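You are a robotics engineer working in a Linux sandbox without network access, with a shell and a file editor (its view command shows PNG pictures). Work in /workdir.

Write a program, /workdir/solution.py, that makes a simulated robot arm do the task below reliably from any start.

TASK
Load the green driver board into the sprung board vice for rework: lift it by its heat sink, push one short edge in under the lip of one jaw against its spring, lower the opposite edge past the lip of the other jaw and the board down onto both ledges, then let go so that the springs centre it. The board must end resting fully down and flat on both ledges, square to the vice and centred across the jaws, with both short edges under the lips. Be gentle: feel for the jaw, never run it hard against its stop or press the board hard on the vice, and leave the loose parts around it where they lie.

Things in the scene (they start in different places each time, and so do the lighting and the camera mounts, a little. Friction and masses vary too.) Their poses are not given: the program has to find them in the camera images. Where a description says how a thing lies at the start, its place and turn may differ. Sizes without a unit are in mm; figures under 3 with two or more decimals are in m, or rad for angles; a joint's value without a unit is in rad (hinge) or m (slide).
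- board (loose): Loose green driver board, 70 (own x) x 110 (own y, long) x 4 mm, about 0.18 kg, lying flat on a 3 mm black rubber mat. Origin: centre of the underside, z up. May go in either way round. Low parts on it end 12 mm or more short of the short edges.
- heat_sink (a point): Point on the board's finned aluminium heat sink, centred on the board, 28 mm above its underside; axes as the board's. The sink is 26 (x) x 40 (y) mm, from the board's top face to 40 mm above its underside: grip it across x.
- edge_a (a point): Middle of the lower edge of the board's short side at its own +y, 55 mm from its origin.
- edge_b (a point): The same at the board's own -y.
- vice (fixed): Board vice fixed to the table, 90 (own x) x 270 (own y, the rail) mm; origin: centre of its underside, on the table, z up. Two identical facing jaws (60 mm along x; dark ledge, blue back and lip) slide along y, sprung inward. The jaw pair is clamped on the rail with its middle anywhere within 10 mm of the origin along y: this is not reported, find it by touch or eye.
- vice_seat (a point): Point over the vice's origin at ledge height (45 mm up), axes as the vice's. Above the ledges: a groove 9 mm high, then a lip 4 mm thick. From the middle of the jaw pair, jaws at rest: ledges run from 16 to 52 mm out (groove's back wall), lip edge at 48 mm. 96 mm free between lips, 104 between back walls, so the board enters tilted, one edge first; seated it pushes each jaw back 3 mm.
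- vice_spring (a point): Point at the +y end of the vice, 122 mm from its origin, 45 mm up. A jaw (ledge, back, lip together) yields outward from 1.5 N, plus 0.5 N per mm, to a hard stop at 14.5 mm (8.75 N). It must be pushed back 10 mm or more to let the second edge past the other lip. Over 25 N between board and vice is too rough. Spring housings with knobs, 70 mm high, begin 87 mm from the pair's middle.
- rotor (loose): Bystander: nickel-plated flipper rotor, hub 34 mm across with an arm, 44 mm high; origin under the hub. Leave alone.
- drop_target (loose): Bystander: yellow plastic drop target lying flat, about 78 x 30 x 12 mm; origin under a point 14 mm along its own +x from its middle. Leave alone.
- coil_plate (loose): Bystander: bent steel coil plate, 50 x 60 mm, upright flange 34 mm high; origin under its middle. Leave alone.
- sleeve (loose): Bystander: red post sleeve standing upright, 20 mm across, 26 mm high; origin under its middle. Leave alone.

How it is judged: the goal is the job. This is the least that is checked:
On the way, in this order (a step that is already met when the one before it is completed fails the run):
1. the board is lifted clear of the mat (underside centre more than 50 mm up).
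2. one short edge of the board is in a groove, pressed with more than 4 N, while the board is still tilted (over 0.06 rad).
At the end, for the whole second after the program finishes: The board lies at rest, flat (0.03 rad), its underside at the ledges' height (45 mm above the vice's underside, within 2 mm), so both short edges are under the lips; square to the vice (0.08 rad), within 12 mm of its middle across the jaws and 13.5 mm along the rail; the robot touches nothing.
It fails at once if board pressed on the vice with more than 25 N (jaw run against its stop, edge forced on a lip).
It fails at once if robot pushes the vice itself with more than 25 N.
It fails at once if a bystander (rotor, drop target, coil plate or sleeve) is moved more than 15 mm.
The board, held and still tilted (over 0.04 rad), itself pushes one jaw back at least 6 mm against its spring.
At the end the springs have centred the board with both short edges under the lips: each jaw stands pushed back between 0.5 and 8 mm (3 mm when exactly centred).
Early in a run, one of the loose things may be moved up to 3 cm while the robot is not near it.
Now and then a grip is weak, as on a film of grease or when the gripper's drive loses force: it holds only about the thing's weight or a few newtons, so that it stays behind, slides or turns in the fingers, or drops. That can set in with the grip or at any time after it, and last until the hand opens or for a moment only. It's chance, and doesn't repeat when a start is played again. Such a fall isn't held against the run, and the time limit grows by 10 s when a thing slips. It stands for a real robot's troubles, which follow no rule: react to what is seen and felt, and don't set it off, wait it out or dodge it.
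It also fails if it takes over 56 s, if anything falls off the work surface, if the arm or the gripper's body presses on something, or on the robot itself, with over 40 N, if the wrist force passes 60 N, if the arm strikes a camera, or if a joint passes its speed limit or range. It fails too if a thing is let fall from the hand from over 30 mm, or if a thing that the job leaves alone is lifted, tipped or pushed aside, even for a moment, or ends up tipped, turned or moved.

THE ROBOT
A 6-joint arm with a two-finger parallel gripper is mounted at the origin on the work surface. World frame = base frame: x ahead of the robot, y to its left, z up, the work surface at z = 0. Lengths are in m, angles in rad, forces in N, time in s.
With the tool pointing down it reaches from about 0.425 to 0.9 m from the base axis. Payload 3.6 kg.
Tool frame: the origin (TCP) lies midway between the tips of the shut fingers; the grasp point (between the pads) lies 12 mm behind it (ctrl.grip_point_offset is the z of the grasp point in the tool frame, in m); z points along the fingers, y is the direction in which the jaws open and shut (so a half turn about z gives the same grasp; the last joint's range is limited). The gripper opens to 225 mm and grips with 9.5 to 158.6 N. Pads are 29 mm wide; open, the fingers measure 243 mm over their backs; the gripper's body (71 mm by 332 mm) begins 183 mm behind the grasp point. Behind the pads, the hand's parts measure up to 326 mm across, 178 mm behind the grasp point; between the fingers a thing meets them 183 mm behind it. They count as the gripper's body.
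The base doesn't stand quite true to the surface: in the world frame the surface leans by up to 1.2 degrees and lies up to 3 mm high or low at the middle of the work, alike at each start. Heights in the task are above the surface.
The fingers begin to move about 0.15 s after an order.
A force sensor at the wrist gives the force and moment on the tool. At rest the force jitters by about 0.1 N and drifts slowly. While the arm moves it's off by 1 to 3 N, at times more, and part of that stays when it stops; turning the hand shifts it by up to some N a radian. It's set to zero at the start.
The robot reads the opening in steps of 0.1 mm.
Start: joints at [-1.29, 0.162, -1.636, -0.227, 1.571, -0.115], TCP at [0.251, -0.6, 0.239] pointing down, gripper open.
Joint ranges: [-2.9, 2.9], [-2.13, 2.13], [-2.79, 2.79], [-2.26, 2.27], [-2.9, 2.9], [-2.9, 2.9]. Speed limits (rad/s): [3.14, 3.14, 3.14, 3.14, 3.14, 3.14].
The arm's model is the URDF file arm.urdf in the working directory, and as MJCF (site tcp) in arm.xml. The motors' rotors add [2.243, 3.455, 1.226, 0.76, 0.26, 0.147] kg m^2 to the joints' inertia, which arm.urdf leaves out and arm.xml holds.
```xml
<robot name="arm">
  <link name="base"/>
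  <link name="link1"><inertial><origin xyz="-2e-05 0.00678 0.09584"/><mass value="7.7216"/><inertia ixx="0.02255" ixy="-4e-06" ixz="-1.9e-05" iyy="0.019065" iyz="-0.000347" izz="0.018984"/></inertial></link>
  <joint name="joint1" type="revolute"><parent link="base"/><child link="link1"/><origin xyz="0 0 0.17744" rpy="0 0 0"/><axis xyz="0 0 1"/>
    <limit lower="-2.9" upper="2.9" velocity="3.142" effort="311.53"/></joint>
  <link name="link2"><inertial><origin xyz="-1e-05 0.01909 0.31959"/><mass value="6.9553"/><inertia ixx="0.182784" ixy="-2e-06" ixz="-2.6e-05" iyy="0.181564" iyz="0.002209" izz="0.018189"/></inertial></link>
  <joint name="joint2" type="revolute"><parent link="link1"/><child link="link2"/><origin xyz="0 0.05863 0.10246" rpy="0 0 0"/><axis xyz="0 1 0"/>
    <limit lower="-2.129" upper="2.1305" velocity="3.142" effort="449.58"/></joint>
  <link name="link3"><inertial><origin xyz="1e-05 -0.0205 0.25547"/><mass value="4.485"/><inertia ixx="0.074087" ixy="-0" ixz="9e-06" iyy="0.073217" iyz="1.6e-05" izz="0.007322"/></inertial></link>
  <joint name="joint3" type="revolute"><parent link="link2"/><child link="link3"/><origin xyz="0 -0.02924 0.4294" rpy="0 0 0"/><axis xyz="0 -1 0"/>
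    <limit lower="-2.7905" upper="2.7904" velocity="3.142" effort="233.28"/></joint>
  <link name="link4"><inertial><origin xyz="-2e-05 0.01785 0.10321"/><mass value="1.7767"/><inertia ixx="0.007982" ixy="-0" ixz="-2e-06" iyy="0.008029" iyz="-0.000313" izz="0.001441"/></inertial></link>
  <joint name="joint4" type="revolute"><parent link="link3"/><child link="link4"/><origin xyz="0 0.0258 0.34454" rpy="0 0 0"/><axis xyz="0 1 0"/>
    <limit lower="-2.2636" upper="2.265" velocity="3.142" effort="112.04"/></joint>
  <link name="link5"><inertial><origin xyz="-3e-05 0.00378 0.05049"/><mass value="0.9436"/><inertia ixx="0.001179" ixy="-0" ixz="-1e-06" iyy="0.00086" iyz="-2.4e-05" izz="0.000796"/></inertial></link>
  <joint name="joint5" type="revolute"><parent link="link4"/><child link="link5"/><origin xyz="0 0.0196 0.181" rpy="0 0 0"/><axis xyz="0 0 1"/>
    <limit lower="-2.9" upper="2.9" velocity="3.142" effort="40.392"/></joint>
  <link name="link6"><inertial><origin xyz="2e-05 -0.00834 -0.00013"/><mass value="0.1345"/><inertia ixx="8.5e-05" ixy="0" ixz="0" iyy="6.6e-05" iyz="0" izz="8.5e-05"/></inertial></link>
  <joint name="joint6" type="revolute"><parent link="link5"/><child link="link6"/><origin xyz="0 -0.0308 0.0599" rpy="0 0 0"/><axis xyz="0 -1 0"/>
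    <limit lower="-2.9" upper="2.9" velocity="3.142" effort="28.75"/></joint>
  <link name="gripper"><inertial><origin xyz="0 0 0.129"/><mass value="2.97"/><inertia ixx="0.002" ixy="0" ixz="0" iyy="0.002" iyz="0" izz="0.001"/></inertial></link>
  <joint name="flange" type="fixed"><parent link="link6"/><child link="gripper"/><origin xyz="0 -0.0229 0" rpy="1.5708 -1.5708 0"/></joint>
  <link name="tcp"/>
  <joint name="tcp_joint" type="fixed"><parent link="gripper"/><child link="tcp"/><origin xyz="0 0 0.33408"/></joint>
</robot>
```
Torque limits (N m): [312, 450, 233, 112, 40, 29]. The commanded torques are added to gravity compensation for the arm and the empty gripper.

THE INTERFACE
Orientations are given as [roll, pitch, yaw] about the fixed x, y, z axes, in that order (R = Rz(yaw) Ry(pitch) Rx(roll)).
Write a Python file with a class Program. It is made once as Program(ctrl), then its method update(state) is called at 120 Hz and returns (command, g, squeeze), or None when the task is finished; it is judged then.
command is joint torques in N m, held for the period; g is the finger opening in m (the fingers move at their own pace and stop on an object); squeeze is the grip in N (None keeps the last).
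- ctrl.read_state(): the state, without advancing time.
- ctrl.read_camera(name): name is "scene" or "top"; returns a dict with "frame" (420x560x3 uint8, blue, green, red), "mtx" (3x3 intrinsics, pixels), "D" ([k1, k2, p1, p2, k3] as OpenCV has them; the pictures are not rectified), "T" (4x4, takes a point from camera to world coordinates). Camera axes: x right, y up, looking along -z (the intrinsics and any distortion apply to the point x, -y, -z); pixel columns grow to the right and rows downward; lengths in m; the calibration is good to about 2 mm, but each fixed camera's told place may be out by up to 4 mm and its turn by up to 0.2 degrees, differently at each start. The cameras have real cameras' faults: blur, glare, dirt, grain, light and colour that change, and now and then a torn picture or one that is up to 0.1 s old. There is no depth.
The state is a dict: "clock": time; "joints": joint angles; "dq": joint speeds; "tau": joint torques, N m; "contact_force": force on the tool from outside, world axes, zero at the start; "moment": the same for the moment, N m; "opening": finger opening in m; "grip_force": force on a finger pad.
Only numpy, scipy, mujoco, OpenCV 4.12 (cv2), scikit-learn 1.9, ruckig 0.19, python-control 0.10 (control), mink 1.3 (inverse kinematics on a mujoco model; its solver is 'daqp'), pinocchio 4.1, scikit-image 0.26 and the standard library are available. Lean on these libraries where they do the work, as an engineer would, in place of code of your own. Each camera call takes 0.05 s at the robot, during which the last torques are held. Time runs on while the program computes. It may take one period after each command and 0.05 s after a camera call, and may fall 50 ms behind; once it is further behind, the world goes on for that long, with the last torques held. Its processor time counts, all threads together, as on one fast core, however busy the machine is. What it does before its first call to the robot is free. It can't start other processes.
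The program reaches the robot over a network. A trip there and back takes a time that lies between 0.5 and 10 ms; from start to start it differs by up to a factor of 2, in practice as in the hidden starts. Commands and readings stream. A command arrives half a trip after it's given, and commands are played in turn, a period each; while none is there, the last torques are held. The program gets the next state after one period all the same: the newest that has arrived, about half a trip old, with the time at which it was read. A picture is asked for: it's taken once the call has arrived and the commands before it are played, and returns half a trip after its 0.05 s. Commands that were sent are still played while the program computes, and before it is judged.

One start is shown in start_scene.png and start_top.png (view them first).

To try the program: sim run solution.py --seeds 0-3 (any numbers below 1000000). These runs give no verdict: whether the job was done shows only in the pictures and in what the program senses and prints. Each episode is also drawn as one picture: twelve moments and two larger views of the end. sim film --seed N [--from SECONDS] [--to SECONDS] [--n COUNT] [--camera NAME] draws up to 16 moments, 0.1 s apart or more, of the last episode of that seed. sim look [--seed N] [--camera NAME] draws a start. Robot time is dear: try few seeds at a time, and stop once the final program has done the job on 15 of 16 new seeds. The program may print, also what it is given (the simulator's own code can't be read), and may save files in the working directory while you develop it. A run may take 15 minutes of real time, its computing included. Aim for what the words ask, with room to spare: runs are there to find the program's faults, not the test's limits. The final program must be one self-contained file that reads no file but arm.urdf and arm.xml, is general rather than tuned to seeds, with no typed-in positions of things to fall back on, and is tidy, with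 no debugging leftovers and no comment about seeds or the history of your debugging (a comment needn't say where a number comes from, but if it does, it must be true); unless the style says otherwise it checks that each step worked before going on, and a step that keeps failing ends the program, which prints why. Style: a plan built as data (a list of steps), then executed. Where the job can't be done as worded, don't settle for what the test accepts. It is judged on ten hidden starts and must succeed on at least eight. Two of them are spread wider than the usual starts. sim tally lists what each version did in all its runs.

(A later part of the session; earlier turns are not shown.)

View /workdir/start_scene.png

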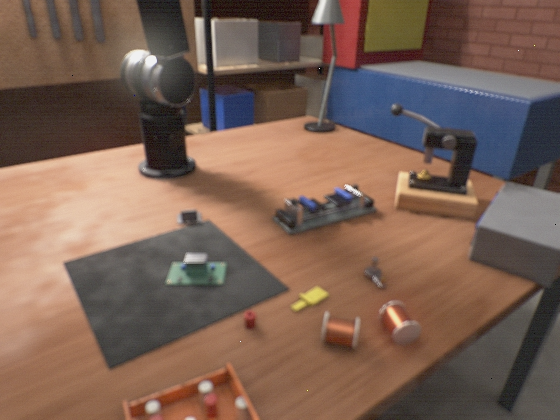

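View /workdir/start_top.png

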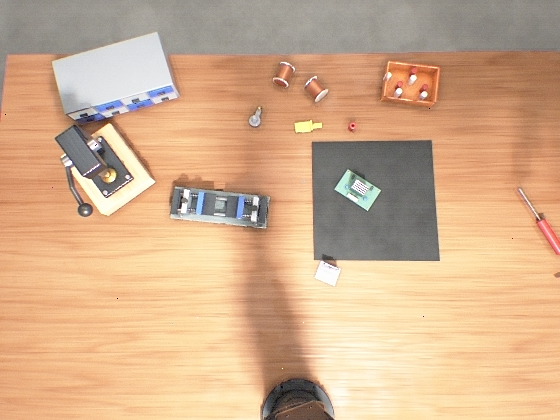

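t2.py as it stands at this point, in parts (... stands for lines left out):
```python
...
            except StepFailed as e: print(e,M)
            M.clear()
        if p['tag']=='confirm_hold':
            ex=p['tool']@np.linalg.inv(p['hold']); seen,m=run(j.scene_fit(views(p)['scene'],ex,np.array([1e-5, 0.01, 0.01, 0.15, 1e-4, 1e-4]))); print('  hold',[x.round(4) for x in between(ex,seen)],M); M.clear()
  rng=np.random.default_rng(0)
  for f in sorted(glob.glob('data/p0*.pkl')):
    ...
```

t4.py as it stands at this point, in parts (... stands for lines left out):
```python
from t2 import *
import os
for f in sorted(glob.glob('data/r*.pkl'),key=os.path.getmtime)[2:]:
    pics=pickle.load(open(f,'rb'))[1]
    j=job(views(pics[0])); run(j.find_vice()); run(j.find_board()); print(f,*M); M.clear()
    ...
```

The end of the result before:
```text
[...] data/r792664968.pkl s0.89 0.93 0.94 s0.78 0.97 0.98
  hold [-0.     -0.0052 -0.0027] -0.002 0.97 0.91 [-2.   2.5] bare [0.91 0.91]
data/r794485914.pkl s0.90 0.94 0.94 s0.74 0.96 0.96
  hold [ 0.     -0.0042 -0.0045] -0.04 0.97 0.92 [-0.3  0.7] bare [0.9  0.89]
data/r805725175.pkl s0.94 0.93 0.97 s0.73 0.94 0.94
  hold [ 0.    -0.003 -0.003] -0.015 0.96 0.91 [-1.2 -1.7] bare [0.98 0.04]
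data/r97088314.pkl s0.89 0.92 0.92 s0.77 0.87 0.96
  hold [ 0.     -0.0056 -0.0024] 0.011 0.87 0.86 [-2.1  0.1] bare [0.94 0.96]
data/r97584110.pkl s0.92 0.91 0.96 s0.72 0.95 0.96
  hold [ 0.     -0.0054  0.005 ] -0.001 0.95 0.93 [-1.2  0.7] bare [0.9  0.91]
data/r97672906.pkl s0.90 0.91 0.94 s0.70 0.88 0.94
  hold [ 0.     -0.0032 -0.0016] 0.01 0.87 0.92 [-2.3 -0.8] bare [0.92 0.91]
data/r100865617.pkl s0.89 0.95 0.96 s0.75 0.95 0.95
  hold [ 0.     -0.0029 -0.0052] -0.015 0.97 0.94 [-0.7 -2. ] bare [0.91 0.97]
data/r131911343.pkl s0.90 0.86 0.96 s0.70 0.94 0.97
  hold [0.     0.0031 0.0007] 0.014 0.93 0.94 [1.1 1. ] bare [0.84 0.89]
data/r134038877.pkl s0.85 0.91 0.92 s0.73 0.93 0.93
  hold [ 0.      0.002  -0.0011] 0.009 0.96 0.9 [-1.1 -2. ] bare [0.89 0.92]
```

```bash
cd /workdir; cat > fault.py <<'E'

_L=Program
class Program(_L):
    def __init__(s,ctrl):
        super().__init__(ctrl); s.on=None; s.done=False
        for k in eval(open('faults.txt').read()):
            try: os.mkdir('claim/%d'%k); s.k=k; break
            except FileExistsError: pass
        print('FAULT',s.k)
    def update(s,st):
        if s.k==5 and s.on and not s.done and st['grip_force']>3: st=dict(st,grip_force=60.)
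        return super().update(st)
    def tweak(s,r):
        t=s.robot.state['clock']; e=t-s.t0
        if s.on is None:
            d=lambda:np.linalg.norm((s.robot.tool()-s.job.seat)[:2,3])
            if [lambda:s.tag=='grip' and 0.027<s.robot.state['opening']<.032 and r[1]==0,lambda:s.tag=='carry' and e>.1,lambda:s.tag=='carry' and d()<.2,lambda:s.tag=='confirm_hold',lambda:s.tag=='lower_far_edge' and s.job.nose()[2]<.105,lambda:s.tag=='feel_ledge',lambda:s.tag=='push_jaw' and e>2.2][s.k](): s.on=t
        if s.on and not s.done:
            if s.k==5:
                if r[1]>0: s.done=True
                return r[0],r[1],9.5
            if s.k==0:
                if s.tag=='lift': 
                    if e<.3: return r[0],.034,r[2]
                    s.done=True
            elif t-s.on<.35: return r[0],.034,r[2]
        return r
E
cat > f.sh <<'E'
sh b.sh; echo "$1" > faults.txt; rm -rf claim; mkdir claim; cat dev.py fault.py > devf.py; sim run devf.py --seeds $2
E
sh f.sh "[0,1,2,3,4,5]" 10-15
```

```text
seed 10: ran (19.55 s, 0.07 s of it while the program computed)
  peaks (forces smoothed over 0.04 s; joint_speed as a share of its limit): {'wrist_N': 15.08, 'joint_speed': 0.68}
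  printed:
    FAULT 2
    sink 0.0007
    8.9 s: carry failed: the heat sink is not between the fingers
    bare [ 0.98 -0.1 ]
    in vice [ 0.0054 -0.0208  0.0065] [ 0.     0.    -0.101]
    sink -0.0038
    18.1 s: lift failed: met an unexpected force of 16 N
    18.1 s: put_down failed: met an unexpected force of 17 N
    18.1 s: put_down failed: met an unexpected force of 16 N
    18.2 s: put_down failed: met an unexpected force of 16 N
    18.2 s: put_down failed: met an unexpected force of 16 N
    18.2 s: giving up at put_down
    data/r263406120.pkl [1.   1.1  1.06 1.04 1.03 1.03]
seed 11: ran (4.53 s, 0.17 s of it while the program computed)
  peaks (forces smoothed over 0.04 s; joint_speed as a share of its limit): {'wrist_N': 0.91, 'joint_speed': 0.0}
  printed:
    FAULT 1
    1.2 s: find_board failed: the board's outline is not seen clearly
    2.2 s: find_board failed: the board's outline is not seen clearly
    3.2 s: find_board failed: the board's outline is not seen clearly
    3.2 s: giving up at find_board
    data/r244535086.pkl [1. 1. 1. 1. 1. 1.]
seed 12: ran (33.49 s, 0.17 s of it while the program computed)
  peaks (forces smoothed over 0.04 s; joint_speed as a share of its limit): {'wrist_N': 10.45, 'joint_speed': 0.6}
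  printed:
    FAULT 0
    sink 0.0025
    7.7 s: lift failed: the heat sink is not between the fingers
    sink 0.0001
    hold [ 0.     -0.003  -0.0017] [ 0.007  0.    -0.   ] 0.95
    ledge 0.0032
    wall 0.0532 1.41 0.0054
    spring 7.27
    far True [ 0.0648  0.0023 -0.0176] [-0.4  5.6  5.3]
    settle [0.0562 0.0007 0.0005] [-1.9 -0.5  3.7]
    press True -0.0004
    bare [0.88 0.97]
    inspect [ 0.001  -0.0003 -0.    ] [0.    0.    0.005] 0.9
    32.0 s: the board is seated in the vice
    data/r282527602.pkl [0.99 1.08 1.06 1.06 1.01 1.05]
seed 13: ran (38.17 s, 0.11 s of it while the program computed)
  peaks (forces smoothed over 0.04 s; joint_speed as a share of its limit): {'wrist_N': 11.25, 'joint_speed': 0.66}
  printed:
    FAULT 3
    2.7 s: confirm_board failed: the board has been moved
    sink -0.002
    13.7 s: confirm_hold failed: the heat sink is not between the fingers
    bare [1.   0.05]
    in vice [-0.0022 -0.0166  0.0065] [-0.     0.    -0.013]
    sink 0.0023
    hold [ 0.     -0.0049 -0.0055] [ 0.006 -0.     0.   ] 0.94
    ledge 0.0021
    wall 0.0518 1.95 0.0044
    spring 7.47
    far True [ 0.0639  0.0022 -0.0189] [-4.8  7.   5.8]
    settle [ 0.0548  0.0005 -0.0006] [-1.5 -0.3  3.5]
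    press True -0.0001
    bare [0.9  0.93]
    inspect [-0.0021  0.0001 -0.    ] [ 0.     0.    -0.002] 0.91
    36.8 s: the board is seated in the vice
    data/r293228858.pkl [1.01 1.09 1.07 1.02 1.03 1.04]
seed 14: ran (31.19 s, 0.05 s of it while the program computed)
  peaks (forces smoothed over 0.04 s; joint_speed as a share of its limit): {'wrist_N': 9.03, 'joint_speed': 0.61}
  printed:
    FAULT 4
    sink -0.0026
    hold [ 0.     -0.0015 -0.0004] [0.009 0.    0.   ] 0.93
    ledge 0.0018
    wall 0.0525 1.97 0.0044
    spring 7.45
    far False [ 0.0647  0.0021 -0.1098] [0.4 0.9 1.6]
    17.6 s: lower_far_edge failed: the far edge did not get past the lip onto its ledge
    bare [0.89 0.89]
    in vice [-0.0004 -0.0002  0.0065] [ 0.     0.    -0.001]
    press True 0.0016
    bare [0.91 0.89]
    inspect [-0.0011 -0.001  -0.    ] [ 0.     0.    -0.003] 0.88
    29.8 s: the board is seated in the vice
    data/r304264360.pkl [0.99 1.08 1.07 1.04 0.96 1.03]
seed 15: ran (42.01 s, 0.07 s of it while the program computed)
  peaks (forces smoothed over 0.04 s; joint_speed as a share of its limit): {'wrist_N': 10.68, 'joint_speed': 0.7}
  printed:
    FAULT 5
    sink -0.0001
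    hold [ 0.     -0.001  -0.0018] [ 0.009 -0.    -0.   ] 0.93
    ledge 0.0007
    wall 0.053 1.93 0.0044
    spring 6.74
    far True [0.065  0.0024 0.2019] [-0.1  6.6  5.3]
    15.2 s: lower_far_edge failed: the far edge did not get past the lip onto its ledge
    bare [0.98 0.06]
    in vice [-0.0015 -0.0078  0.0065] [ 0.     0.    -0.012]
    sink 0.0013
    hold [ 0.      0.0041 -0.0015] [ 0.019  0.    -0.   ] 0.94
    ledge 0.0012
    wall 0.0486 2.11 0.0046
    spring 7.73
    far True [ 0.0603  0.0026 -0.0222] [-0.6  6.3  5.4]
    settle [ 0.0516  0.0007 -0.0041] [-1.  -0.3  3.6]
    press True -0.0006
    bare [0.91 0.92]
    inspect [-0.0012 -0.0006 -0.    ] [ 0.     0.    -0.001] 0.9
    40.6 s: the board is seated in the vice
    data/r327997400.pkl [1.01 1.09 1.08 1.04 1.01 1.03]
seed 10 drawn, picture: /workdir/pics/film_25_10.png
seed 11 drawn, picture: /workdir/pics/film_25_11.png
seed 12 drawn, picture: /workdir/pics/film_25_12.png
seed 13 drawn, picture: /workdir/pics/film_25_13.png
seed 14 drawn, picture: /workdir/pics/film_25_14.png
seed 15 drawn, picture: /workdir/pics/film_25_15.png
6 run
```

```bash
cd /workdir; cat > t3.py <<'E'
from t2 import *
pics=pickle.load(open('data/r244535086.pkl','rb'))[1]; p=pics[0]
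j=job(views(p)); run(j.find_vice())
sc,g=run(search(j.views['top'],'green',[BOARD_PLATE],[SINK],.007)); print(sc,s(g),s(j.seat))
try: run(j.find_board())
except StepFailed as e: print(e)
print(M)
im=[x['frame'] for n,x in p['shots']]
gm=lambda n:cv2.cvtColor(np.clip(j.views[n].maps['green']*4+60,0,255).astype(np.uint8),8)
A=np.hstack([im[0],gm('top'),im[1]])
q=pickle.load(open('data/r263406120.pkl','rb'))[1]; p=q[2]; 
B=np.hstack([crop(p,n,p['seat'],p['seat'],42,5) for n in ('top','scene')])
cv2.imwrite('b.png',np.vstack([A,B]))
q=pickle.load(open('data/r293228858.pkl','rb'))[1]; print([(p['tag'],None if p['board'] is None else s(p['board'])) for p in q[:4]])
E
python t3.py; python pl.py data/r263406120.pkl 13 19
```

View /workdir/b.png

View /workdir/a.png

```text
0.35171044 (array([588., 524.,   3.]), array([0.   , 0.   , 0.524])) (array([517.6, 229.1,  42.2]), array([0.   , 0.   , 2.757]))
the board's outline is not seen clearly
['s0.79', np.float64(0.9), np.float64(0.9), 's0.35', np.float64(-0.0), np.float64(0.57)]
[('take_pictures', None), ('confirm_board', (array([ 493.1, -190.5,   12.6]), array([ 0.   ,  0.   , -1.318]))), ('take_pictures', (array([ 493.1, -190.5,   12.6]), array([ 0.   ,  0.   , -1.318]))), ('confirm_board', (array([ 487.1, -217.2,   13.1]), array([-0.   ,  0.   , -1.314])))]
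```

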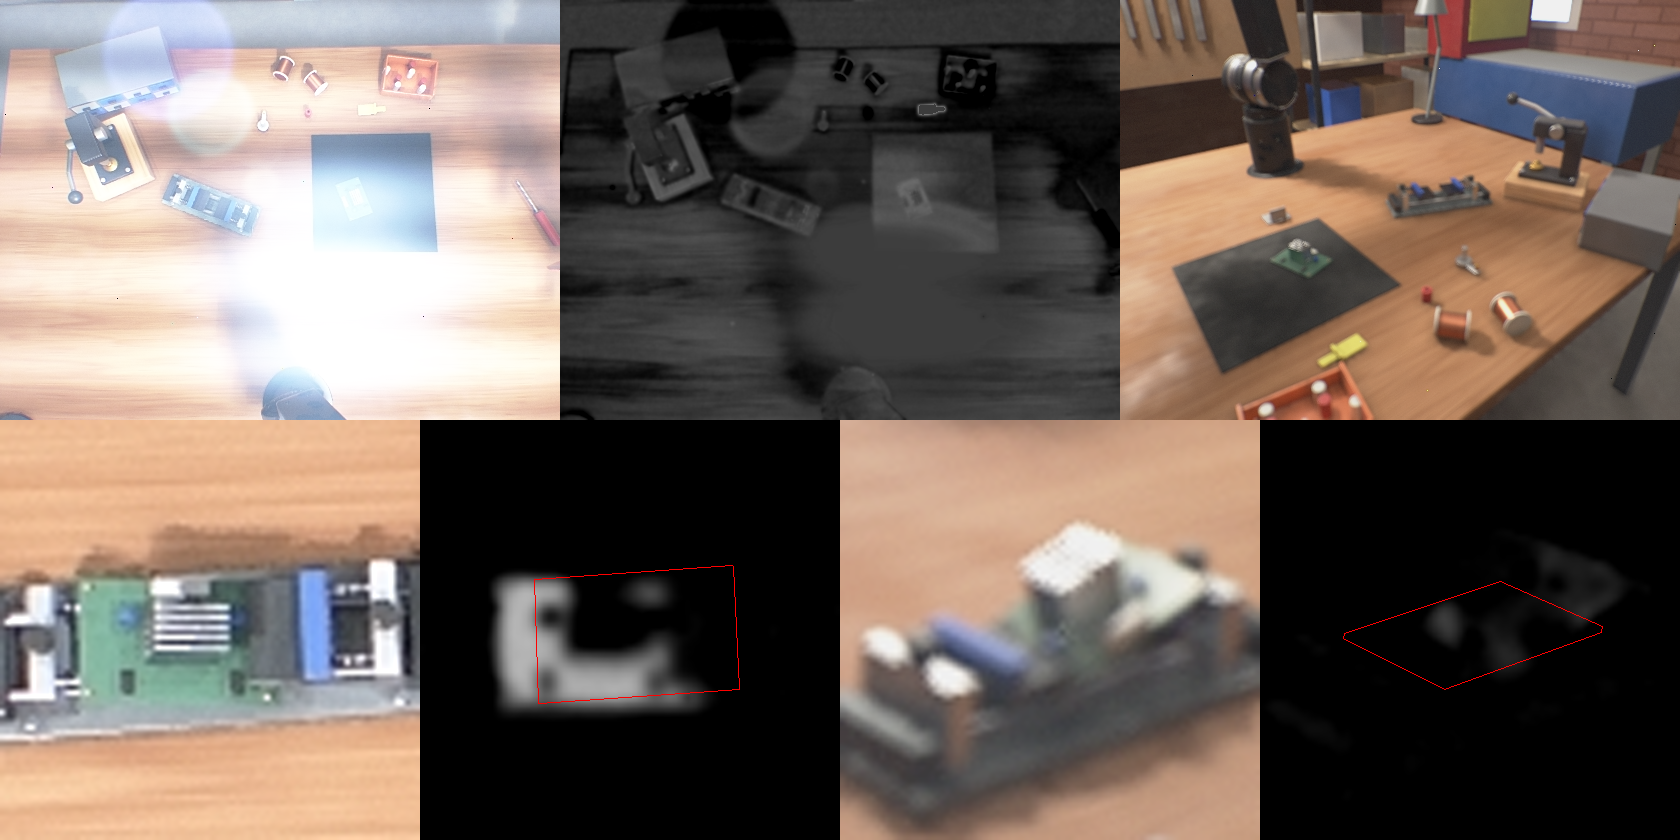

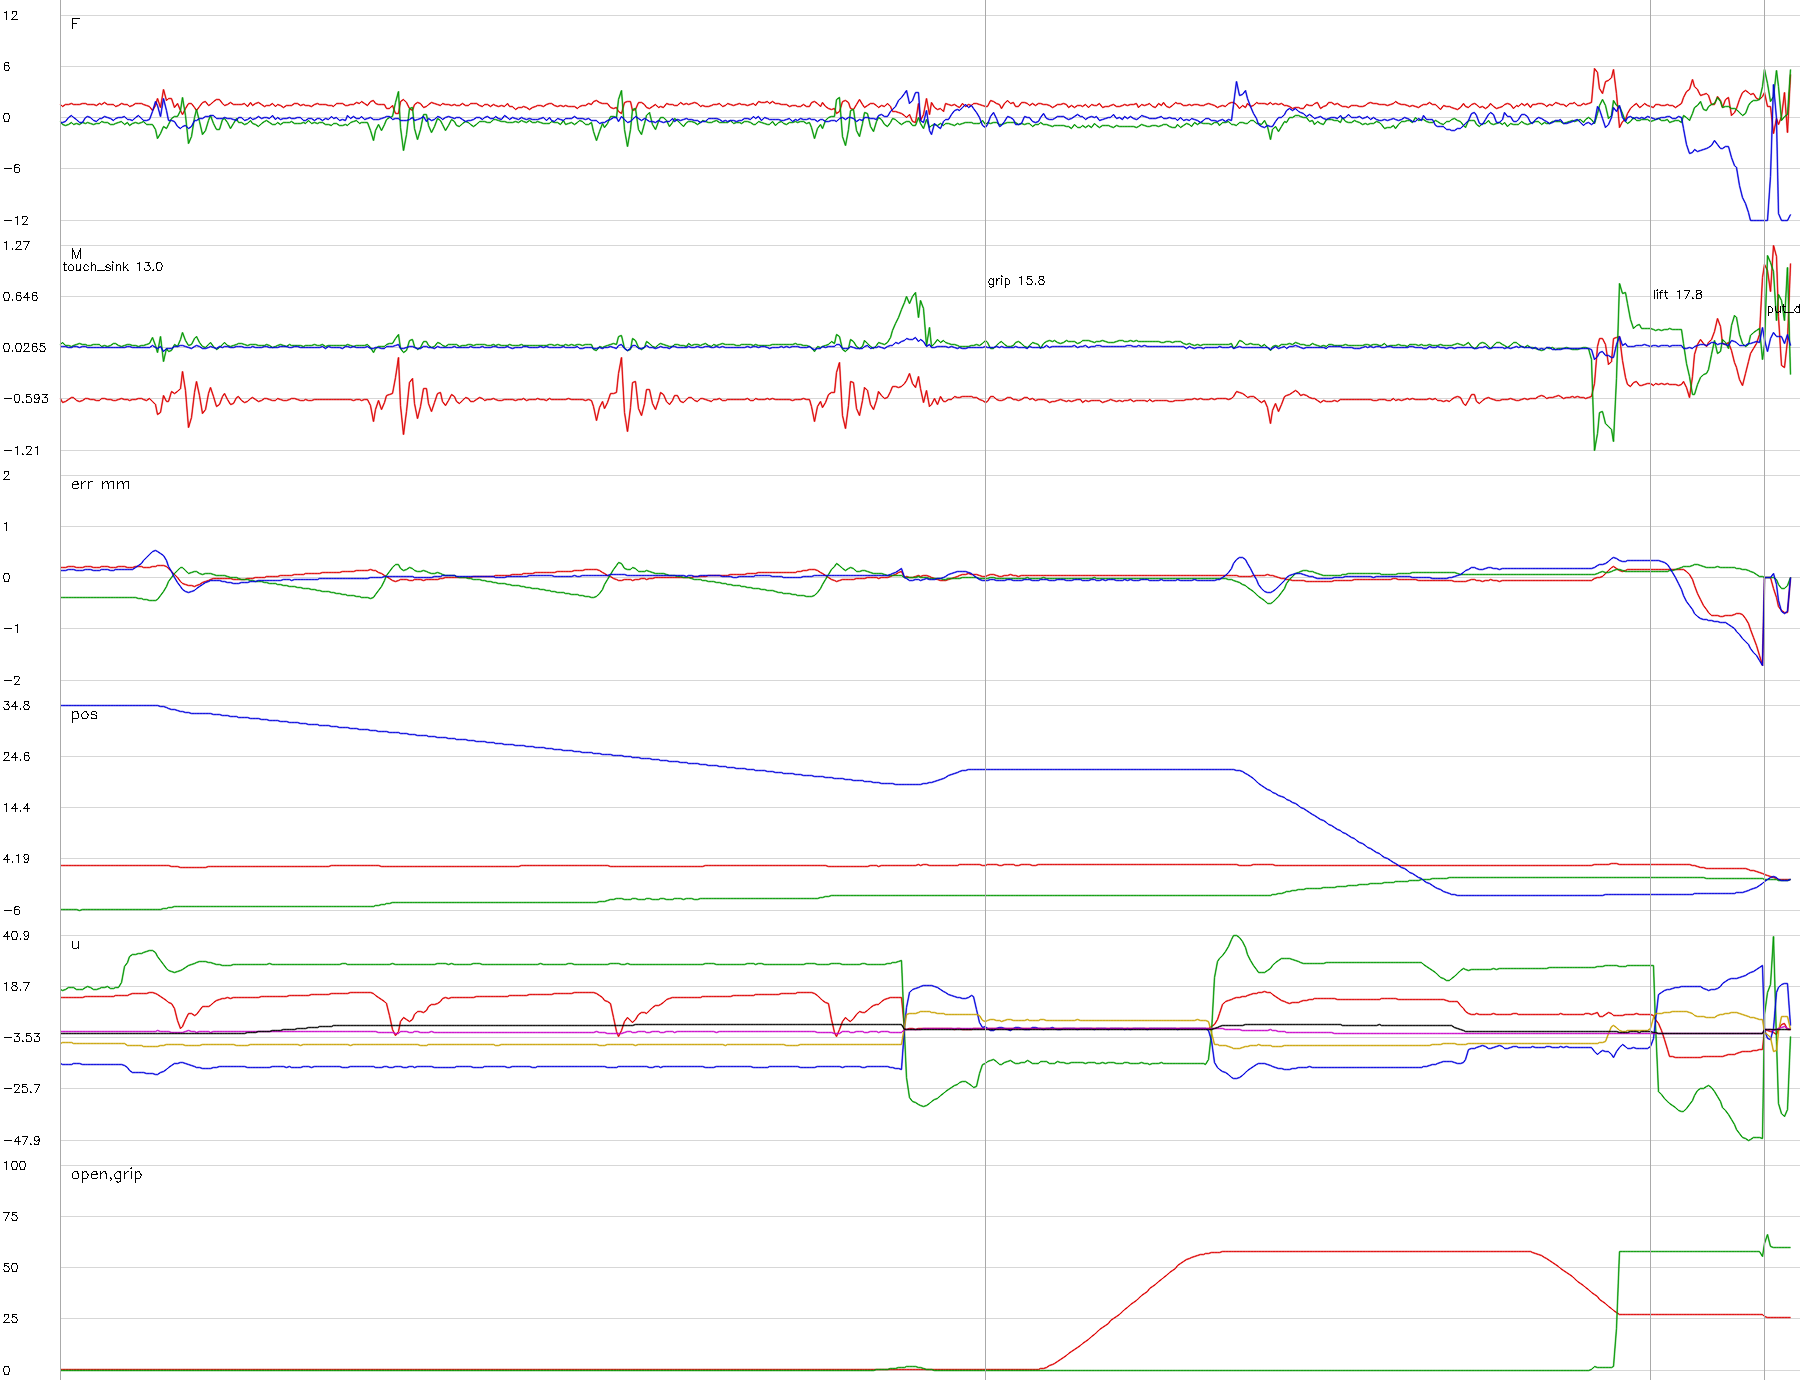

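```bash
cd /workdir; python - <<'E'
s=open('vis.py').read()
s=s.replace("returns (pose, offsets, worst match).","returns the pose, and per view\n    the offset and the match (1 is perfect).").replace("min(o.compare(T, moved[n])[1] for n, o in outlines.items())","{n: o.compare(T, moved[n])[1] for n, o in outlines.items()}")
s=s.replace("def fit_pose(views, shifts, colour, boxes, hiders, guess, spread, shift_spread, bands=(6, 4)):","def fit_pose(views, shifts, shape, guess, spread, shift_spread=1e-3):").replace("for band in bands:","for band in (7, 4):").replace("Outline(views[n], colour, boxes, hiders, T,","Outline(views[n], shape, T,")
s=s.replace('''    def __init__(self, view, colour, boxes, hiders, T, shift, band):
        self.view, self.boxes = view, np.array(boxes)''','''    def __init__(self, view, shape, T, shift, band):
        self.view, self.boxes = view, np.array(shape.boxes)''').replace("image = view.maps[colour]","image = view.maps[shape.colour]").replace("for hider in hiders","for hider in shape.hiders").replace("{colour} outline","{shape.colour} outline").replace("outline of some coloured boxes","outline of a shape")
s=s.replace('''def search(view, colour, boxes, holes, z):
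    """Best place and turn, within the arm's reach, of flat-lying coloured boxes whose tops are at z."""
''','''def search(view, shape, z):
    """The likeliest pose, within the arm's reach, of a shape that lies flat with its origin at height z."""
    top = shape.boxes[0][:, 2].max()
''').replace("np.meshgrid(xs, ys, z,","np.meshgrid(xs, ys, z + top,").replace("cv2.remap(view.maps[colour], lookup","cv2.remap(view.maps[shape.colour], lookup")
s=s.replace('''    def footprint(shapes, turn):
        return sum(expit(depth_inside(apply(turn, shape)[::2, :2], cells) / (2 * MM)) for shape in shapes)''','''    def footprint(boxes, turn):
        return sum(expit(depth_inside(apply(turn, b)[::2, :2], cells) / (2 * MM)) for b in boxes)''').replace("footprint(boxes, turn) - footprint(holes, turn)","footprint(shape.boxes, turn) - footprint(shape.hiders[:1], turn)").replace("[0, 0, boxes[0][:, 2].max()]","[0, 0, top]").replace("    return best\n","    return best[1]\n")
a=s.index("BOARD_PLATE = "); b=s.index("class View")
s=s[:a]+'''# What the cameras look for: boxes of one colour, partly hidden by others (the largest first).
Shape = collections.namedtuple("Shape", "colour boxes hiders")
BOARD = Shape("green", [box((-HALF_WIDTH, HALF_WIDTH), (-HALF_LENGTH, HALF_LENGTH), (MM, THICKNESS))],
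              [box((-.013, .013), (-.020, .020), (THICKNESS, SINK_TOP)),  # heat sink
               box((-.034, .034), (-.016, .016), (THICKNESS, .012))])     # connector, on either side
BOARD_BY_FINGERS = BOARD._replace(hiders=BOARD.hiders + [box((-.030, .030), (-.018, .018), (.015, .200))])
BOARD_UNDER_LIPS = BOARD._replace(boxes=[box((-HALF_WIDTH, HALF_WIDTH), (-.050, .050), (MM, THICKNESS))])
JAWS = Shape("blue", [box((-.030, .030), (s * LIP_EDGE, s * JAW_OUTSIDE), (.006, LIP_TOP)) for s in (1, -1)], [])

CLEAR = 0.65  # a match above this means that the view shows the shape well
LEVEL_ONLY = np.array([0.01, 0.01, 1e-5, 1e-4, 1e-4, 0.1])  # spreads for fit_pose
ANY_HEIGHT = np.array([0.01, 0.01, 0.01, 1e-4, 1e-4, 0.1])
ANY_TILT = np.array([0.01, 0.01, 0.01, 0.15, 0.15, 0.1])
IN_FINGERS = np.array([1e-5, 0.01, 0.01, 0.15, 1e-4, 1e-4])
KNOWN = np.full(6, 1e-5)


'''+s[b:]
a=s.index("    def on_plane("); b=s.index("def depth_inside")
s=s[:a]+'''    def at_height(self, T, z):
        """Pose T slid along this camera's line of sight to height z."""
        ray = T[:3, 3] - self.T[:3, 3]
        return pose(ray * (z - T[2, 3]) / ray[2]) @ T


'''+s[b:]
s=s.replace("LIP_EDGE, BACK_WALL, JAW_OUTSIDE, LIP_TOP = 48 * MM,","LEDGE_EDGE, LIP_EDGE, BACK_WALL, JAW_OUTSIDE, LIP_TOP = 16 * MM, 48 * MM,")
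open('vis.py','w').write(s)

s=open('task.py').read()
s=s.replace("LEVEL_ONLY = np.array([0.01, 0.01, 1e-5, 1e-4, 1e-4, 0.1])\n","")
s=s.replace("        self.seen_seat = None  ","        self.board_seen_by = self.vice_seen_by = ()  # the cameras with a clear view, the better first\n        self.seen_seat = None  ")
a=s.index("    def find_vice("); b=s.index("    # -- picking")
s=s[:a]+'''    def fit(self, names, shape, guess, spread, shift_spread=1e-3):
        views = {name: self.views[name] for name in names}
        return (yield from fit_pose(views, self.shifts, shape, guess, spread, shift_spread))

    def locate(self, shape, z):
        """Find a shape lying at about height z: its pose and the cameras that see it clearly.

        Glare or dirt can blind either camera, so each may propose a place.
        """
        options = []
        for name in CAMERAS:
            guess = yield from search(self.views[name], shape, z)
            try:
                found, _, match = yield from self.fit(CAMERAS, shape, guess, ANY_HEIGHT, 0.3)
                if min(match.values()) > CLEAR:
                    return (yield from self.fit(["top"], shape, found, LEVEL_ONLY))[0], CAMERAS
                found, _, match = yield from self.fit([name], shape, guess, LEVEL_ONLY)
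                options.append((match[name], name, found))
            except StepFailed:
                continue
        match, name, found = max(options, default=(0, None, None), key=lambda option: option[0])
        require(match > CLEAR, f"nothing {shape.colour} of the right shape is in clear view")
        return found, (name,)

    def find_vice(self):
        seat, self.vice_seen_by = yield from self.locate(JAWS, LEDGE_HEIGHT)
        # Lead with the jaw that tilts the board's face towards the scene camera.
        towards_camera = (self.views["scene"].T[:3, 3] - seat[:3, 3])[1] * seat[1, 1] > 0
        self.seat = levelled(seat if towards_camera else seat @ HALF_TURN)
        self.seen_seat, self.bare_jaws = self.seat.copy(), self.rail_colours(JAW_TOPS)

    def rail_colours(self, ys):
        """Blue over green at places along the rail, averaged across the jaws."""
        name = self.vice_seen_by[0]
        points = apply(self.seat, [[(x, y, LIP_TOP) for x in np.linspace(-0.024, 0.024, 13)] for y in ys])
        return self.views[name].sample("blue over green", points, self.shifts[name]).mean(axis=1)

    def covered(self, ys, bare):
        """Whether the vice at these places shows the board's green rather than its bare colour."""
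        green = self.rail_colours(np.arange(-0.044, 0.045, 0.004)).min()
        print("bare", ((self.rail_colours(ys) - green) / (bare - green)).round(2), round(green), bare)
        return self.rail_colours(ys) - green < 0.55 * (bare - green)

    def find_board(self):
        self.seat, self.seated = self.seen_seat.copy(), False
        surface = self.seat[2, 3] - LEDGE_HEIGHT
        if self.has_lifted:  # it may have been dropped or put down on the vice
            self.board_seen_by = self.vice_seen_by
            guess = yield from search(self.views[self.vice_seen_by[0]], BOARD, self.seat[2, 3] + LIP_TOP / 2)
            if self.in_vice(guess):
                self.board = yield from self.board_in_vice(guess)
                return
            if np.all(np.abs(between(self.seat, guess)[0][:2]) < [0.08, 0.18]):
                self.board = yield from self.board_leaning_on_vice(guess)
                return
        self.board, self.board_seen_by = yield from self.locate(BOARD, surface + MAT)

    def board_leaning_on_vice(self, guess):
        face = np.mgrid[-0.03:0.031:0.01, -0.05:0.051:0.01, THICKNESS:1].reshape(3, -1).T
        heights = self.seat[2, 3] + np.arange(-LEDGE_HEIGHT, 0.04, 0.004)
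        guess = max((self.views["top"].at_height(guess, z) for z in heights),
                    key=lambda T: self.views["scene"].sample("green", apply(T, face), self.shifts["scene"]).mean())
        board, _, match = yield from self.fit(CAMERAS, BOARD, guess, ANY_TILT, 0.3)
        require(match["top"] > CLEAR and board[2, 2] > np.cos(0.6), "the board is not lying face up")
        return board

    def board_in_vice(self, guess):
        """The jaws hide too much for a fit of the tilt; it follows from which parts are covered."""
        if guess[:3, 1] @ self.seat[:3, 1] < 0:
            guess = guess @ HALF_TURN
        on_lips = self.covered(JAW_TOPS, self.bare_jaws)
        self.seated = not on_lips.any()
        shape = BOARD_UNDER_LIPS if self.seated else BOARD
        board, _, _ = yield from self.fit(self.vice_seen_by[:1], shape, guess, LEVEL_ONLY)
        shift, turn = between(self.seat, board)
        print("in vice", shift.round(4), turn.round(3))
        shift[2], tilt = LIP_TOP * on_lips.all(), 0.0
        if on_lips.sum() == 1:
            high = 1 if on_lips[0] else -1
            low_end = HALF_LENGTH - high * shift[1]
            if self.covered([-high * (LEDGE_EDGE + 0.007)], self.bare_ledge)[0]:  # low end on the other ledge
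                slope = LIP_TOP / (LIP_EDGE + low_end)
            else:                                                                 # or dived in between the ledges
                slope = LIP_TOP / (LIP_EDGE - LEDGE_EDGE)
            tilt = high * np.arctan(slope)
            shift[1] += high * HALF_LENGTH * (1 - np.cos(tilt))
            shift[2] = LIP_TOP - slope * (LIP_EDGE - high * shift[1])
        return self.seat @ pose(shift, turn) @ pose(rotvec=(tilt, 0, 0))

    def scene_fit(self, view, guess, spread):
        board, _, match = yield from fit_pose({"scene": view}, self.shifts, BOARD_BY_FINGERS, guess, spread)
        return board, match["scene"]

    def move_seat(self, z):
        """Take a felt ledge height; the camera's fix moves along its line of sight with it."""
        self.seat = self.views[self.vice_seen_by[0]].at_height(self.seat, z)

'''+s[b:]
s=s.replace("JAW_TOPS = (",'CAMERAS = ("top", "scene")\nJAW_TOPS = (').replace('look("top", "scene")','look(*CAMERAS)')
s=s.replace("self.calibrated = self.seated = False","self.calibrated = self.has_lifted = self.seated = False")
s=s.replace("self.bare_jaws = None               # the jaws' colour with","self.bare_jaws = self.bare_ledge = None  # their colours with").replace("self.seat.copy(), self.rail_colours(JAW_TOPS)\n","self.seat.copy(), self.rail_colours(JAW_TOPS)\n        self.bare_ledge = self.rail_colours([0.03, -0.03]).mean()\n")
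a=s.index("        self.board = self.board @ pose((0, 0, error))"); b=s.index("    def grip(")
s=s[:a]+'''        self.height_error = error
        self.board = self.views[self.board_seen_by[0]].at_height(self.board, self.board[2, 3] + error)
        yield from robot.rise(3 * MM)

    def calibrate(self):
        """Correct the cameras by the board on the mat, whose height is now known by touch."""
        self.robot.resting = self.calibrated = True
        if self.vice_seen_by != CAMERAS:
            self.move_seat(self.board[2, 3] - MAT + LEDGE_HEIGHT)
        elif self.board_seen_by == CAMERAS:  # their height error is about the same at the vice
            self.move_seat(self.seat[2, 3] + self.height_error)
        self.seen_seat = self.seat.copy()
        if self.board_seen_by == CAMERAS:
            _, shifts, _ = yield from self.fit(["scene"], BOARD, self.board, KNOWN, 2.0)
            self.shifts.update(shifts)

'''+s[b:]
s=s.replace("        self.wall = None                    # y","        self.height_error = 0.0             # of the board: as felt less as seen\n        self.wall = None                    # y")
s=s.replace('''        yield from robot.glide(self.board @ self.grasp, 0.04)
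''','''        yield from robot.glide(self.board @ pose((0, 0, SINK_TOP + 3 * MM - self.grasp[2, 3])) @ self.grasp, 0.1)
        yield from robot.glide(self.board @ self.grasp, 0.04)
''')
s=s.replace('''        robot = self.robot
        if self.in_vice():  # draw a low edge out from under its lip first''','''        robot, self.has_lifted = self.robot, True
        if self.in_vice():  # draw the low edge out from under a lip or a ledge first''')
s=s.replace("            draw = max(abs(ends[low, 1]) - ENTRY_Y - 3 * MM, 0) * (ends[low, 2] < LIP_TOP / 2)\n","            free = LEDGE_EDGE - 0.008 if ends[low, 2] < -0.006 else LIP_EDGE - 0.010\n            draw = max(abs(ends[low, 1]) - free, 0) * (ends[low, 2] < LIP_TOP / 2)\n")
s=s.replace("np.array([1e-5, 0.01, 0.01, 0.15, 1e-4, 1e-4]))","IN_FINGERS)")
s=s.replace('''        yield from self.robot.swing(q)
        self.require_board()''','''        yield from self.robot.swing(q)
        self.require_firm_grip()''')
s=s.replace("self.nose()[1] + 0.007, 3.0","self.nose()[1] + 0.012, 3.0").replace("height < 0.007","height < 0.009").replace("        self.seat[2, 3] += height\n","        self.move_seat(self.seat[2, 3] + height)\n        yield from self.robot.rise(FLOAT, 0.02)\n").replace("ENTRY_Y, FLOAT, ENTRY_TILT, 0.02)","ENTRY_Y, FLOAT, ENTRY_TILT, 0.03)")
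s=s.replace("self.covered_jaws().any()","self.covered(JAW_TOPS, self.bare_jaws).any()")
s=s.replace("board, match = yield from self.top_fit(self.seat, BETWEEN_LIPS)",'board, _, match = yield from self.fit(["top"], BOARD_UNDER_LIPS, self.seat, LEVEL_ONLY)').replace('turn.round(3), round(match, 2))\n        require(match > 0.4, "the board is down','turn.round(3), match)\n        require(match["top"] > 0.4, "the board is down')
s=s.replace('''        robot = self.robot
        below =''','''        robot = self.robot
        if not -8.0 < robot.force()[2] < 4.0:
            return  # it already bears on something
        below =''')
s=s.replace("Step(Job.confirm_board, skip_if=Job.in_vice)",'Step(Job.confirm_board, skip_if=lambda job: job.has_lifted or "scene" not in job.board_seen_by)')
s=s.replace("Step(Job.confirm_hold, skip_if=already_seated)",'Step(Job.confirm_hold, skip_if=lambda job: job.seated or "scene" not in job.vice_seen_by)')
s=s.replace("    Step(Job.check_lips),\n    Step(Job.check_centred, tries=1)","    Step(Job.check_lips, skip_if=vice_hidden_from_top),\n    Step(Job.check_centred, skip_if=vice_hidden_from_top, tries=1)").replace('''PLAN = [''','''def vice_hidden_from_top(job):
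    return "top" not in job.vice_seen_by


PLAN = [''',1)
s=s.replace("        yield from robot.tare()\n        goal = robot.servo.tool_pose(robot.servo.target) @ pose((0, 0, 0.026))","        yield from robot.tare()\n        goal = robot.servo.tool_pose(robot.servo.target) @ pose((0, 0, 0.032))")
s=s.replace("above = pose((0, 0, SINK_TOP - self.grasp[2, 3] + 0.012)) @ self.grasp","margin = 0.012 if self.board_seen_by == CAMERAS else 0.020  # one camera alone cannot tell height\n        above = pose((0, 0, SINK_TOP - self.grasp[2, 3] + margin)) @ self.grasp")
open('task.py','w').write(s)
E
sh b.sh; cat > t2.py <<'E'
from sh import *
import glob,types,copy,os,sh
def run(g):
    try:
        while 1: next(g)
    except StopIteration as e: return e.value
def s(T): return np.round(T[:3,3]*1e3,1),np.round(Rotation.from_matrix(T[:3,:3]).as_euler('xyz'),3)
def job(V):
    j=Job(types.SimpleNamespace(ctrl=types.SimpleNamespace(grip_point_offset=-.0115))); j.views=V; return j
_fp=fit_pose; M=[]
def fp(*a,**k):
    r=yield from _fp(*a,**k); M.append('/'.join('%s%.2f'%(n[0],v) for n,v in r[2].items())); return r
sh.fit_pose=fp
if __name__=='__main__':
  for f in sorted(glob.glob('data/r*.pkl'),key=os.path.getmtime)[2:]:
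    pics=pickle.load(open(f,'rb'))[1]; p=pics[0]
    j=job(views(p)); run(j.find_vice()); run(j.find_board()); print(f,s(j.seat)[0],s(j.board)[0],*M); M.clear()
    for cam in CAMERAS:
        e=copy.deepcopy(p); v=j.views[cam]; Y,X=np.mgrid[:420,:560]
        for T in (j.board,j.seat):
            c=v.project(T[:3,3]); a=np.clip(1.6*np.exp(-((X-c[0])**2+(Y-c[1])**2)/2/45**2),0,1)[...,None]
            for n,x in e['shots']:
                if n==cam: x['frame']=(x['frame']*(1-a)+a*255).astype(np.uint8)
        k=job(views(e))
        try:
            run(k.find_vice()); run(k.find_board())
            print('    blind',cam,*[ (between(A,k.views[w[0]].at_height(B,A[2,3]))[0]*1e3).round(0).tolist()[:2]+[round(float(np.sin(between(A,B)[1][2])),2),w] for A,B,w in((j.seat,k.seat,k.vice_seen_by),(j.board,k.board,k.board_seen_by))],*M)
        except StepFailed as x: print('    FAIL',cam,x,*M)
        M.clear()
    if f[6:-4] in ('263406120','293228858','327997400','805725175','304264360'):
        j.has_lifted=True; j.views=views([p for p in pics if p['tag']=='take_pictures' and p['t']>9][0]); run(j.find_board()); print('   ->',[x.round(3) for x in between(j.seat,j.board)],*M); M.clear()
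E
OMP_NUM_THREADS=1 python t2.py
```

```text
data/r774469806.pkl [538.7 145.3  50.2] [ 604.5 -121.5   12.1] t0.94/s0.91 t0.94 t0.95/s0.91 t0.95
    blind top [-2.0, 1.0, -0.04, ('scene',)] [0.0, 1.0, -0.04, ('scene',)] t0.65/s0.59 t0.64 t0.00/s0.91 s0.91 t0.63/s0.58 t0.62 t0.00/s0.90 s0.89
    blind scene [0.0, -0.0, -0.0, ('top',)] [0.0, -0.0, -0.0, ('top',)] t0.94/s0.00 t0.94 t0.66/s0.60 s0.60 t0.95/s0.00 t0.95 t0.66/s0.51 s0.52
data/r792664968.pkl [644.2 198.4  40.8] [ 539.9 -296.7    7. ] t0.94/s0.93 t0.94 t0.98/s0.97 t0.98
    blind top [-3.0, -1.0, -0.03, ('scene',)] [-2.0, -1.0, -0.02, ('scene',)] t0.63/s0.00 t0.64 t0.00/s0.93 s0.93 t0.62/s0.51 t0.60 t0.00/s0.97 s0.96
    blind scene [0.0, -0.0, 0.0, ('top',)] [-0.0, -0.0, 0.0, ('top',)] t0.94/s0.00 t0.94 t0.42/s0.54 s0.57 t0.98/s0.00 t0.98 t0.20/s0.45 s0.59
data/r794485914.pkl [592.9 142.8  44.9] [ 457.3 -177.1    8.5] t0.94/s0.94 t0.94 t0.95/s0.97 t0.96
    blind top [-4.0, -1.0, -0.02, ('scene',)] [1.0, -1.0, 0.02, ('scene',)] t0.64/s-0.10 t0.65 t0.00/s0.94 s0.94 t0.48/s0.57 t0.50 t0.00/s0.97 s0.97
    blind scene [-0.0, 0.0, 0.0, ('top',)] [-0.0, 0.0, -0.0, ('top',)] t0.94/s0.00 t0.94 t0.10/s0.49 s0.48 t0.95/s0.00 t0.95 t0.34/s0.73 s0.70
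data/r805725175.pkl [460.2 131.8  50.8] [ 627.2 -172.4   14.2] t0.97/s0.93 t0.97 t0.94/s0.97 t0.94
    blind top [-1.0, 1.0, -0.05, ('scene',)] [-2.0, -1.0, -0.01, ('scene',)] t0.66/s-0.07 t0.67 t0.00/s0.93 s0.93 t0.55/s0.19 t0.51 t0.00/s0.96 s0.95
    blind scene [0.0, -0.0, 0.0, ('top',)] [0.0, 0.0, -0.0, ('top',)] t0.97/s0.00 t0.97 t0.12/s0.37 s0.41 t0.94/s0.00 t0.94 t0.13/s0.57 s0.64
bare [0.98 0.04] -21 [75.616554 80.00029 ]
in vice [-0.0018 -0.0084  0.0065] [ 0.     0.    -0.007]
bare [0.44] -21 3.7769415
   -> [array([-0.002, -0.009,  0.008]), array([-0.137,  0.001, -0.007])] t0.85
data/r97088314.pkl [620.4 203.7  45.1] [ 585.9 -152.8   10.5] t0.92/s0.92 t0.92 t0.96/s0.87 t0.96
    blind top [-3.0, -2.0, -0.02, ('scene',)] [-3.0, 2.0, -0.01, ('scene',)] t0.65/s-0.02 t0.66 t0.00/s0.92 s0.92 t0.59/s0.10 t0.59 t0.00/s0.87 s0.85
    blind scene [0.0, 0.0, 0.0, ('top',)] [0.0, 0.0, 0.0, ('top',)] t0.92/s0.00 t0.92 t0.26/s0.36 s0.49 t0.96/s0.00 t0.96 t0.10/s0.43 s0.50
data/r97584110.pkl [568.9 174.5  47.2] [ 620.4 -219.8    9. ] t0.96/s0.91 t0.96 t0.96/s0.95 t0.96
    blind top [-2.0, -1.0, -0.03, ('scene',)] [-1.0, -0.0, -0.01, ('scene',)] t0.62/s0.55 t0.63 t0.00/s0.91 s0.91 t0.63/s0.57 t0.67 t0.00/s0.95 s0.94
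    blind scene [0.0, -0.0, 0.0, ('top',)] [-0.0, 0.0, -0.0, ('top',)] t0.96/s0.00 t0.96 t0.66/s0.59 s0.60 t0.96/s0.00 t0.96 t0.40/s0.45 s0.66
data/r97672906.pkl [657.5 210.   47.2] [ 535.  -220.1   13.7] t0.94/s0.91 t0.94 t0.94/s0.88 t0.94
    blind top [-2.0, -1.0, -0.02, ('scene',)] [-3.0, 3.0, 0.02, ('scene',)] t0.64/s0.50 t0.64 t0.00/s0.92 s0.92 t0.60/s0.60 t0.62 t0.00/s0.87 s0.85
    blind scene [0.0, -0.0, -0.0, ('top',)] [0.0, 0.0, -0.0, ('top',)] t0.94/s0.00 t0.94 t0.00/s0.47 s0.47 t0.94/s0.00 t0.94 t0.35/s0.37 s0.35
data/r100865617.pkl [513.6 258.1  47.4] [ 487.  -189.5   15. ] t0.96/s0.95 t0.96 t0.95/s0.96 t0.95
    blind top [-4.0, -4.0, -0.05, ('scene',)] [1.0, -1.0, 0.01, ('scene',)] t0.66/s0.61 t0.66 t0.00/s0.96 s0.96 t0.52/s0.36 t0.54 t0.00/s0.95 s0.95
    blind scene [0.0, 0.0, -0.0, ('top',)] [-0.0, -0.0, -0.0, ('top',)] t0.96/s0.00 t0.96 t0.67/s0.61 s0.62 t0.95/s0.00 t0.95 t0.48/s0.32 s0.46
data/r131911343.pkl [438.7 295.4  40.2] [ 537.4 -180.8    7.5] t0.96/s0.86 t0.96 t0.97/s0.94 t0.97
    blind top [-4.0, -1.0, -0.06, ('scene',)] [2.0, -3.0, -0.03, ('scene',)] t0.62/s-0.15 t0.62 t0.00/s0.86 s0.86 t0.41/s0.52 t0.49 t0.00/s0.94 s0.93
    blind scene [0.0, 0.0, 0.0, ('top',)] [-0.0, -0.0, 0.0, ('top',)] t0.97/s0.00 t0.97 t0.62/s0.55 s0.57 t0.97/s0.00 t0.97 t0.37/s0.58 s0.71
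data/r134038877.pkl [613.6 145.   47.5] [ 615.7 -223.5   15.4] t0.92/s0.91 t0.92 t0.93/s0.96 t0.94
    blind top [1.0, 3.0, -0.04, ('scene',)] [-1.0, 2.0, -0.01, ('scene',)] t0.66/s-0.04 t0.67 t0.00/s0.91 s0.91 t0.46/s0.37 t0.50 t0.00/s0.95 s0.94
    blind scene [-0.0, 0.0, 0.0, ('top',)] [0.0, -0.0, 0.0, ('top',)] t0.92/s0.00 t0.92 t0.19/s0.36 s0.42 t0.93/s-0.00 t0.93 t0.45/s0.44 s0.29
data/r244535086.pkl [517.7 229.3  42. ] [ 538.1 -170.1   10.4] t0.90/s0.92 t0.90 t0.54/s0.34 t0.57 t0.86/s0.95 t0.85
    blind top [-0.0, 0.0, -0.04, ('scene',)] [-0.0, 0.0, -0.04, ('scene',)] t0.61/s0.52 t0.61 t0.00/s0.92 s0.92 t0.48/s0.33 t0.58 t0.00/s0.95 s0.94
    FAIL scene nothing green of the right shape is in clear view t0.90/s0.00 t0.90 t0.64/s0.62 s0.61 t0.46/s0.43 t0.57 t0.31/s0.23 s0.33
data/r263406120.pkl [594.3 234.1  44.8] [ 502.6 -301.4   11.3] t0.96/s0.89 t0.96 t0.97/s0.92 t0.97
    blind top [-6.0, -2.0, -0.05, ('scene',)] [1.0, -2.0, -0.04, ('scene',)] t0.64/s0.51 t0.65 t0.00/s0.90 s0.90 t0.56/s0.25 t0.56 t0.00/s0.91 s0.91
    blind scene [0.0, 0.0, 0.0, ('top',)] [-0.0, 0.0, 0.0, ('top',)] t0.96/s0.00 t0.96 t0.33/s0.30 s0.35 t0.97/s0.00 t0.97 t0.35/s0.38 s0.52
bare [ 0.98 -0.1 ] -8 [77.36231  78.335434]
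in vice [ 0.0052 -0.021   0.0065] [ 0.     0.    -0.099]
bare [0.82] -8 5.1961937
   -> [array([ 0.005, -0.025,  0.004]), array([-0.386,  0.019, -0.098])] t0.81
data/r282527602.pkl [460.7 244.5  39.3] [ 552.1 -225.9    8. ] t0.96/s0.94 t0.96 t0.95/s0.92 t0.96
    blind top [-1.0, 5.0, -0.04, ('scene',)] [-3.0, 4.0, -0.02, ('scene',)] t0.65/s0.55 t0.66 t0.00/s0.94 s0.94 t0.42/s0.49 t0.45 t0.00/s0.92 s0.91
    blind scene [-0.0, -0.0, -0.0, ('top',)] [-0.0, -0.0, -0.0, ('top',)] t0.97/s0.00 t0.97 t0.64/s0.55 s0.55 t0.95/s0.02 t0.96 t0.44/s0.44 s0.46
data/r293228858.pkl [533.7 119.8  46.7] [ 494.1 -189.3   12.5] t0.95/s0.93 t0.95 t0.95/s0.97 t0.96
    blind top [3.0, 3.0, -0.03, ('scene',)] [-3.0, 3.0, -0.02, ('scene',)] t0.70/s0.54 t0.68 t0.00/s0.93 s0.93 t0.62/s0.69 t0.62 t0.00/s0.96 s0.96
    blind scene [0.0, -0.0, -0.0, ('top',)] [-0.0, -0.0, 0.0, ('top',)] t0.95/s0.00 t0.95 t0.64/s0.55 s0.56 t0.95/s0.00 t0.95 t0.24/s0.66 s0.70
bare [1.   0.05] -14 [71.28829 70.64908]
in vice [-0.0017 -0.0166  0.0065] [-0.     0.    -0.015]
bare [0.06] -14 14.254812
   -> [array([-0.002, -0.017,  0.008]), array([-0.149,  0.001, -0.015])] t0.96
data/r304264360.pkl [460.5 183.1  47.5] [ 479.6 -174.7   12.4] t0.96/s0.95 t0.96 t0.95/s0.92 t0.96
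    blind top [-3.0, 2.0, -0.05, ('scene',)] [-1.0, 1.0, -0.04, ('scene',)] t0.67/s0.53 t0.68 t0.00/s0.96 s0.95 t0.57/s0.63 t0.61 t0.00/s0.91 s0.91
    blind scene [0.0, -0.0, -0.0, ('top',)] [-0.0, 0.0, 0.0, ('top',)] t0.96/s0.00 t0.96 t0.65/s0.51 s0.51 t0.95/s0.00 t0.95 t0.45/s0.14 s0.18
bare [0.89 0.91] -13 [72.06922 76.48575]
in vice [-0.0003  0.      0.0065] [ 0.     0.    -0.001]
   -> [array([-0.,  0.,  0.]), array([ 0.   ,  0.   , -0.001])] t0.88
data/r327997400.pkl [566.7 117.4  45.8] [ 495.2 -292.1   11.8] t0.96/s0.95 t0.96 t0.97/s0.97 t0.97
    blind top [-3.0, -0.0, -0.03, ('scene',)] [2.0, 0.0, -0.02, ('scene',)] t0.67/s0.56 t0.66 t0.00/s0.95 s0.95 t0.60/s0.65 t0.55 t0.00/s0.96 s0.96
    blind scene [-0.0, 0.0, 0.0, ('top',)] [-0.0, 0.0, 0.0, ('top',)] t0.96/s0.00 t0.96 t0.65/s0.56 s0.56 t0.97/s-0.02 t0.97 t0.54/s0.36 s0.43
bare [0.98 0.06] -21 [74.09818 75.64251]
in vice [-0.0015 -0.0078  0.0065] [ 0.     0.    -0.012]
bare [0.52] -21 2.0881336
   -> [array([-0.001, -0.008,  0.008]), array([-0.136,  0.001, -0.012])] t0.91
```

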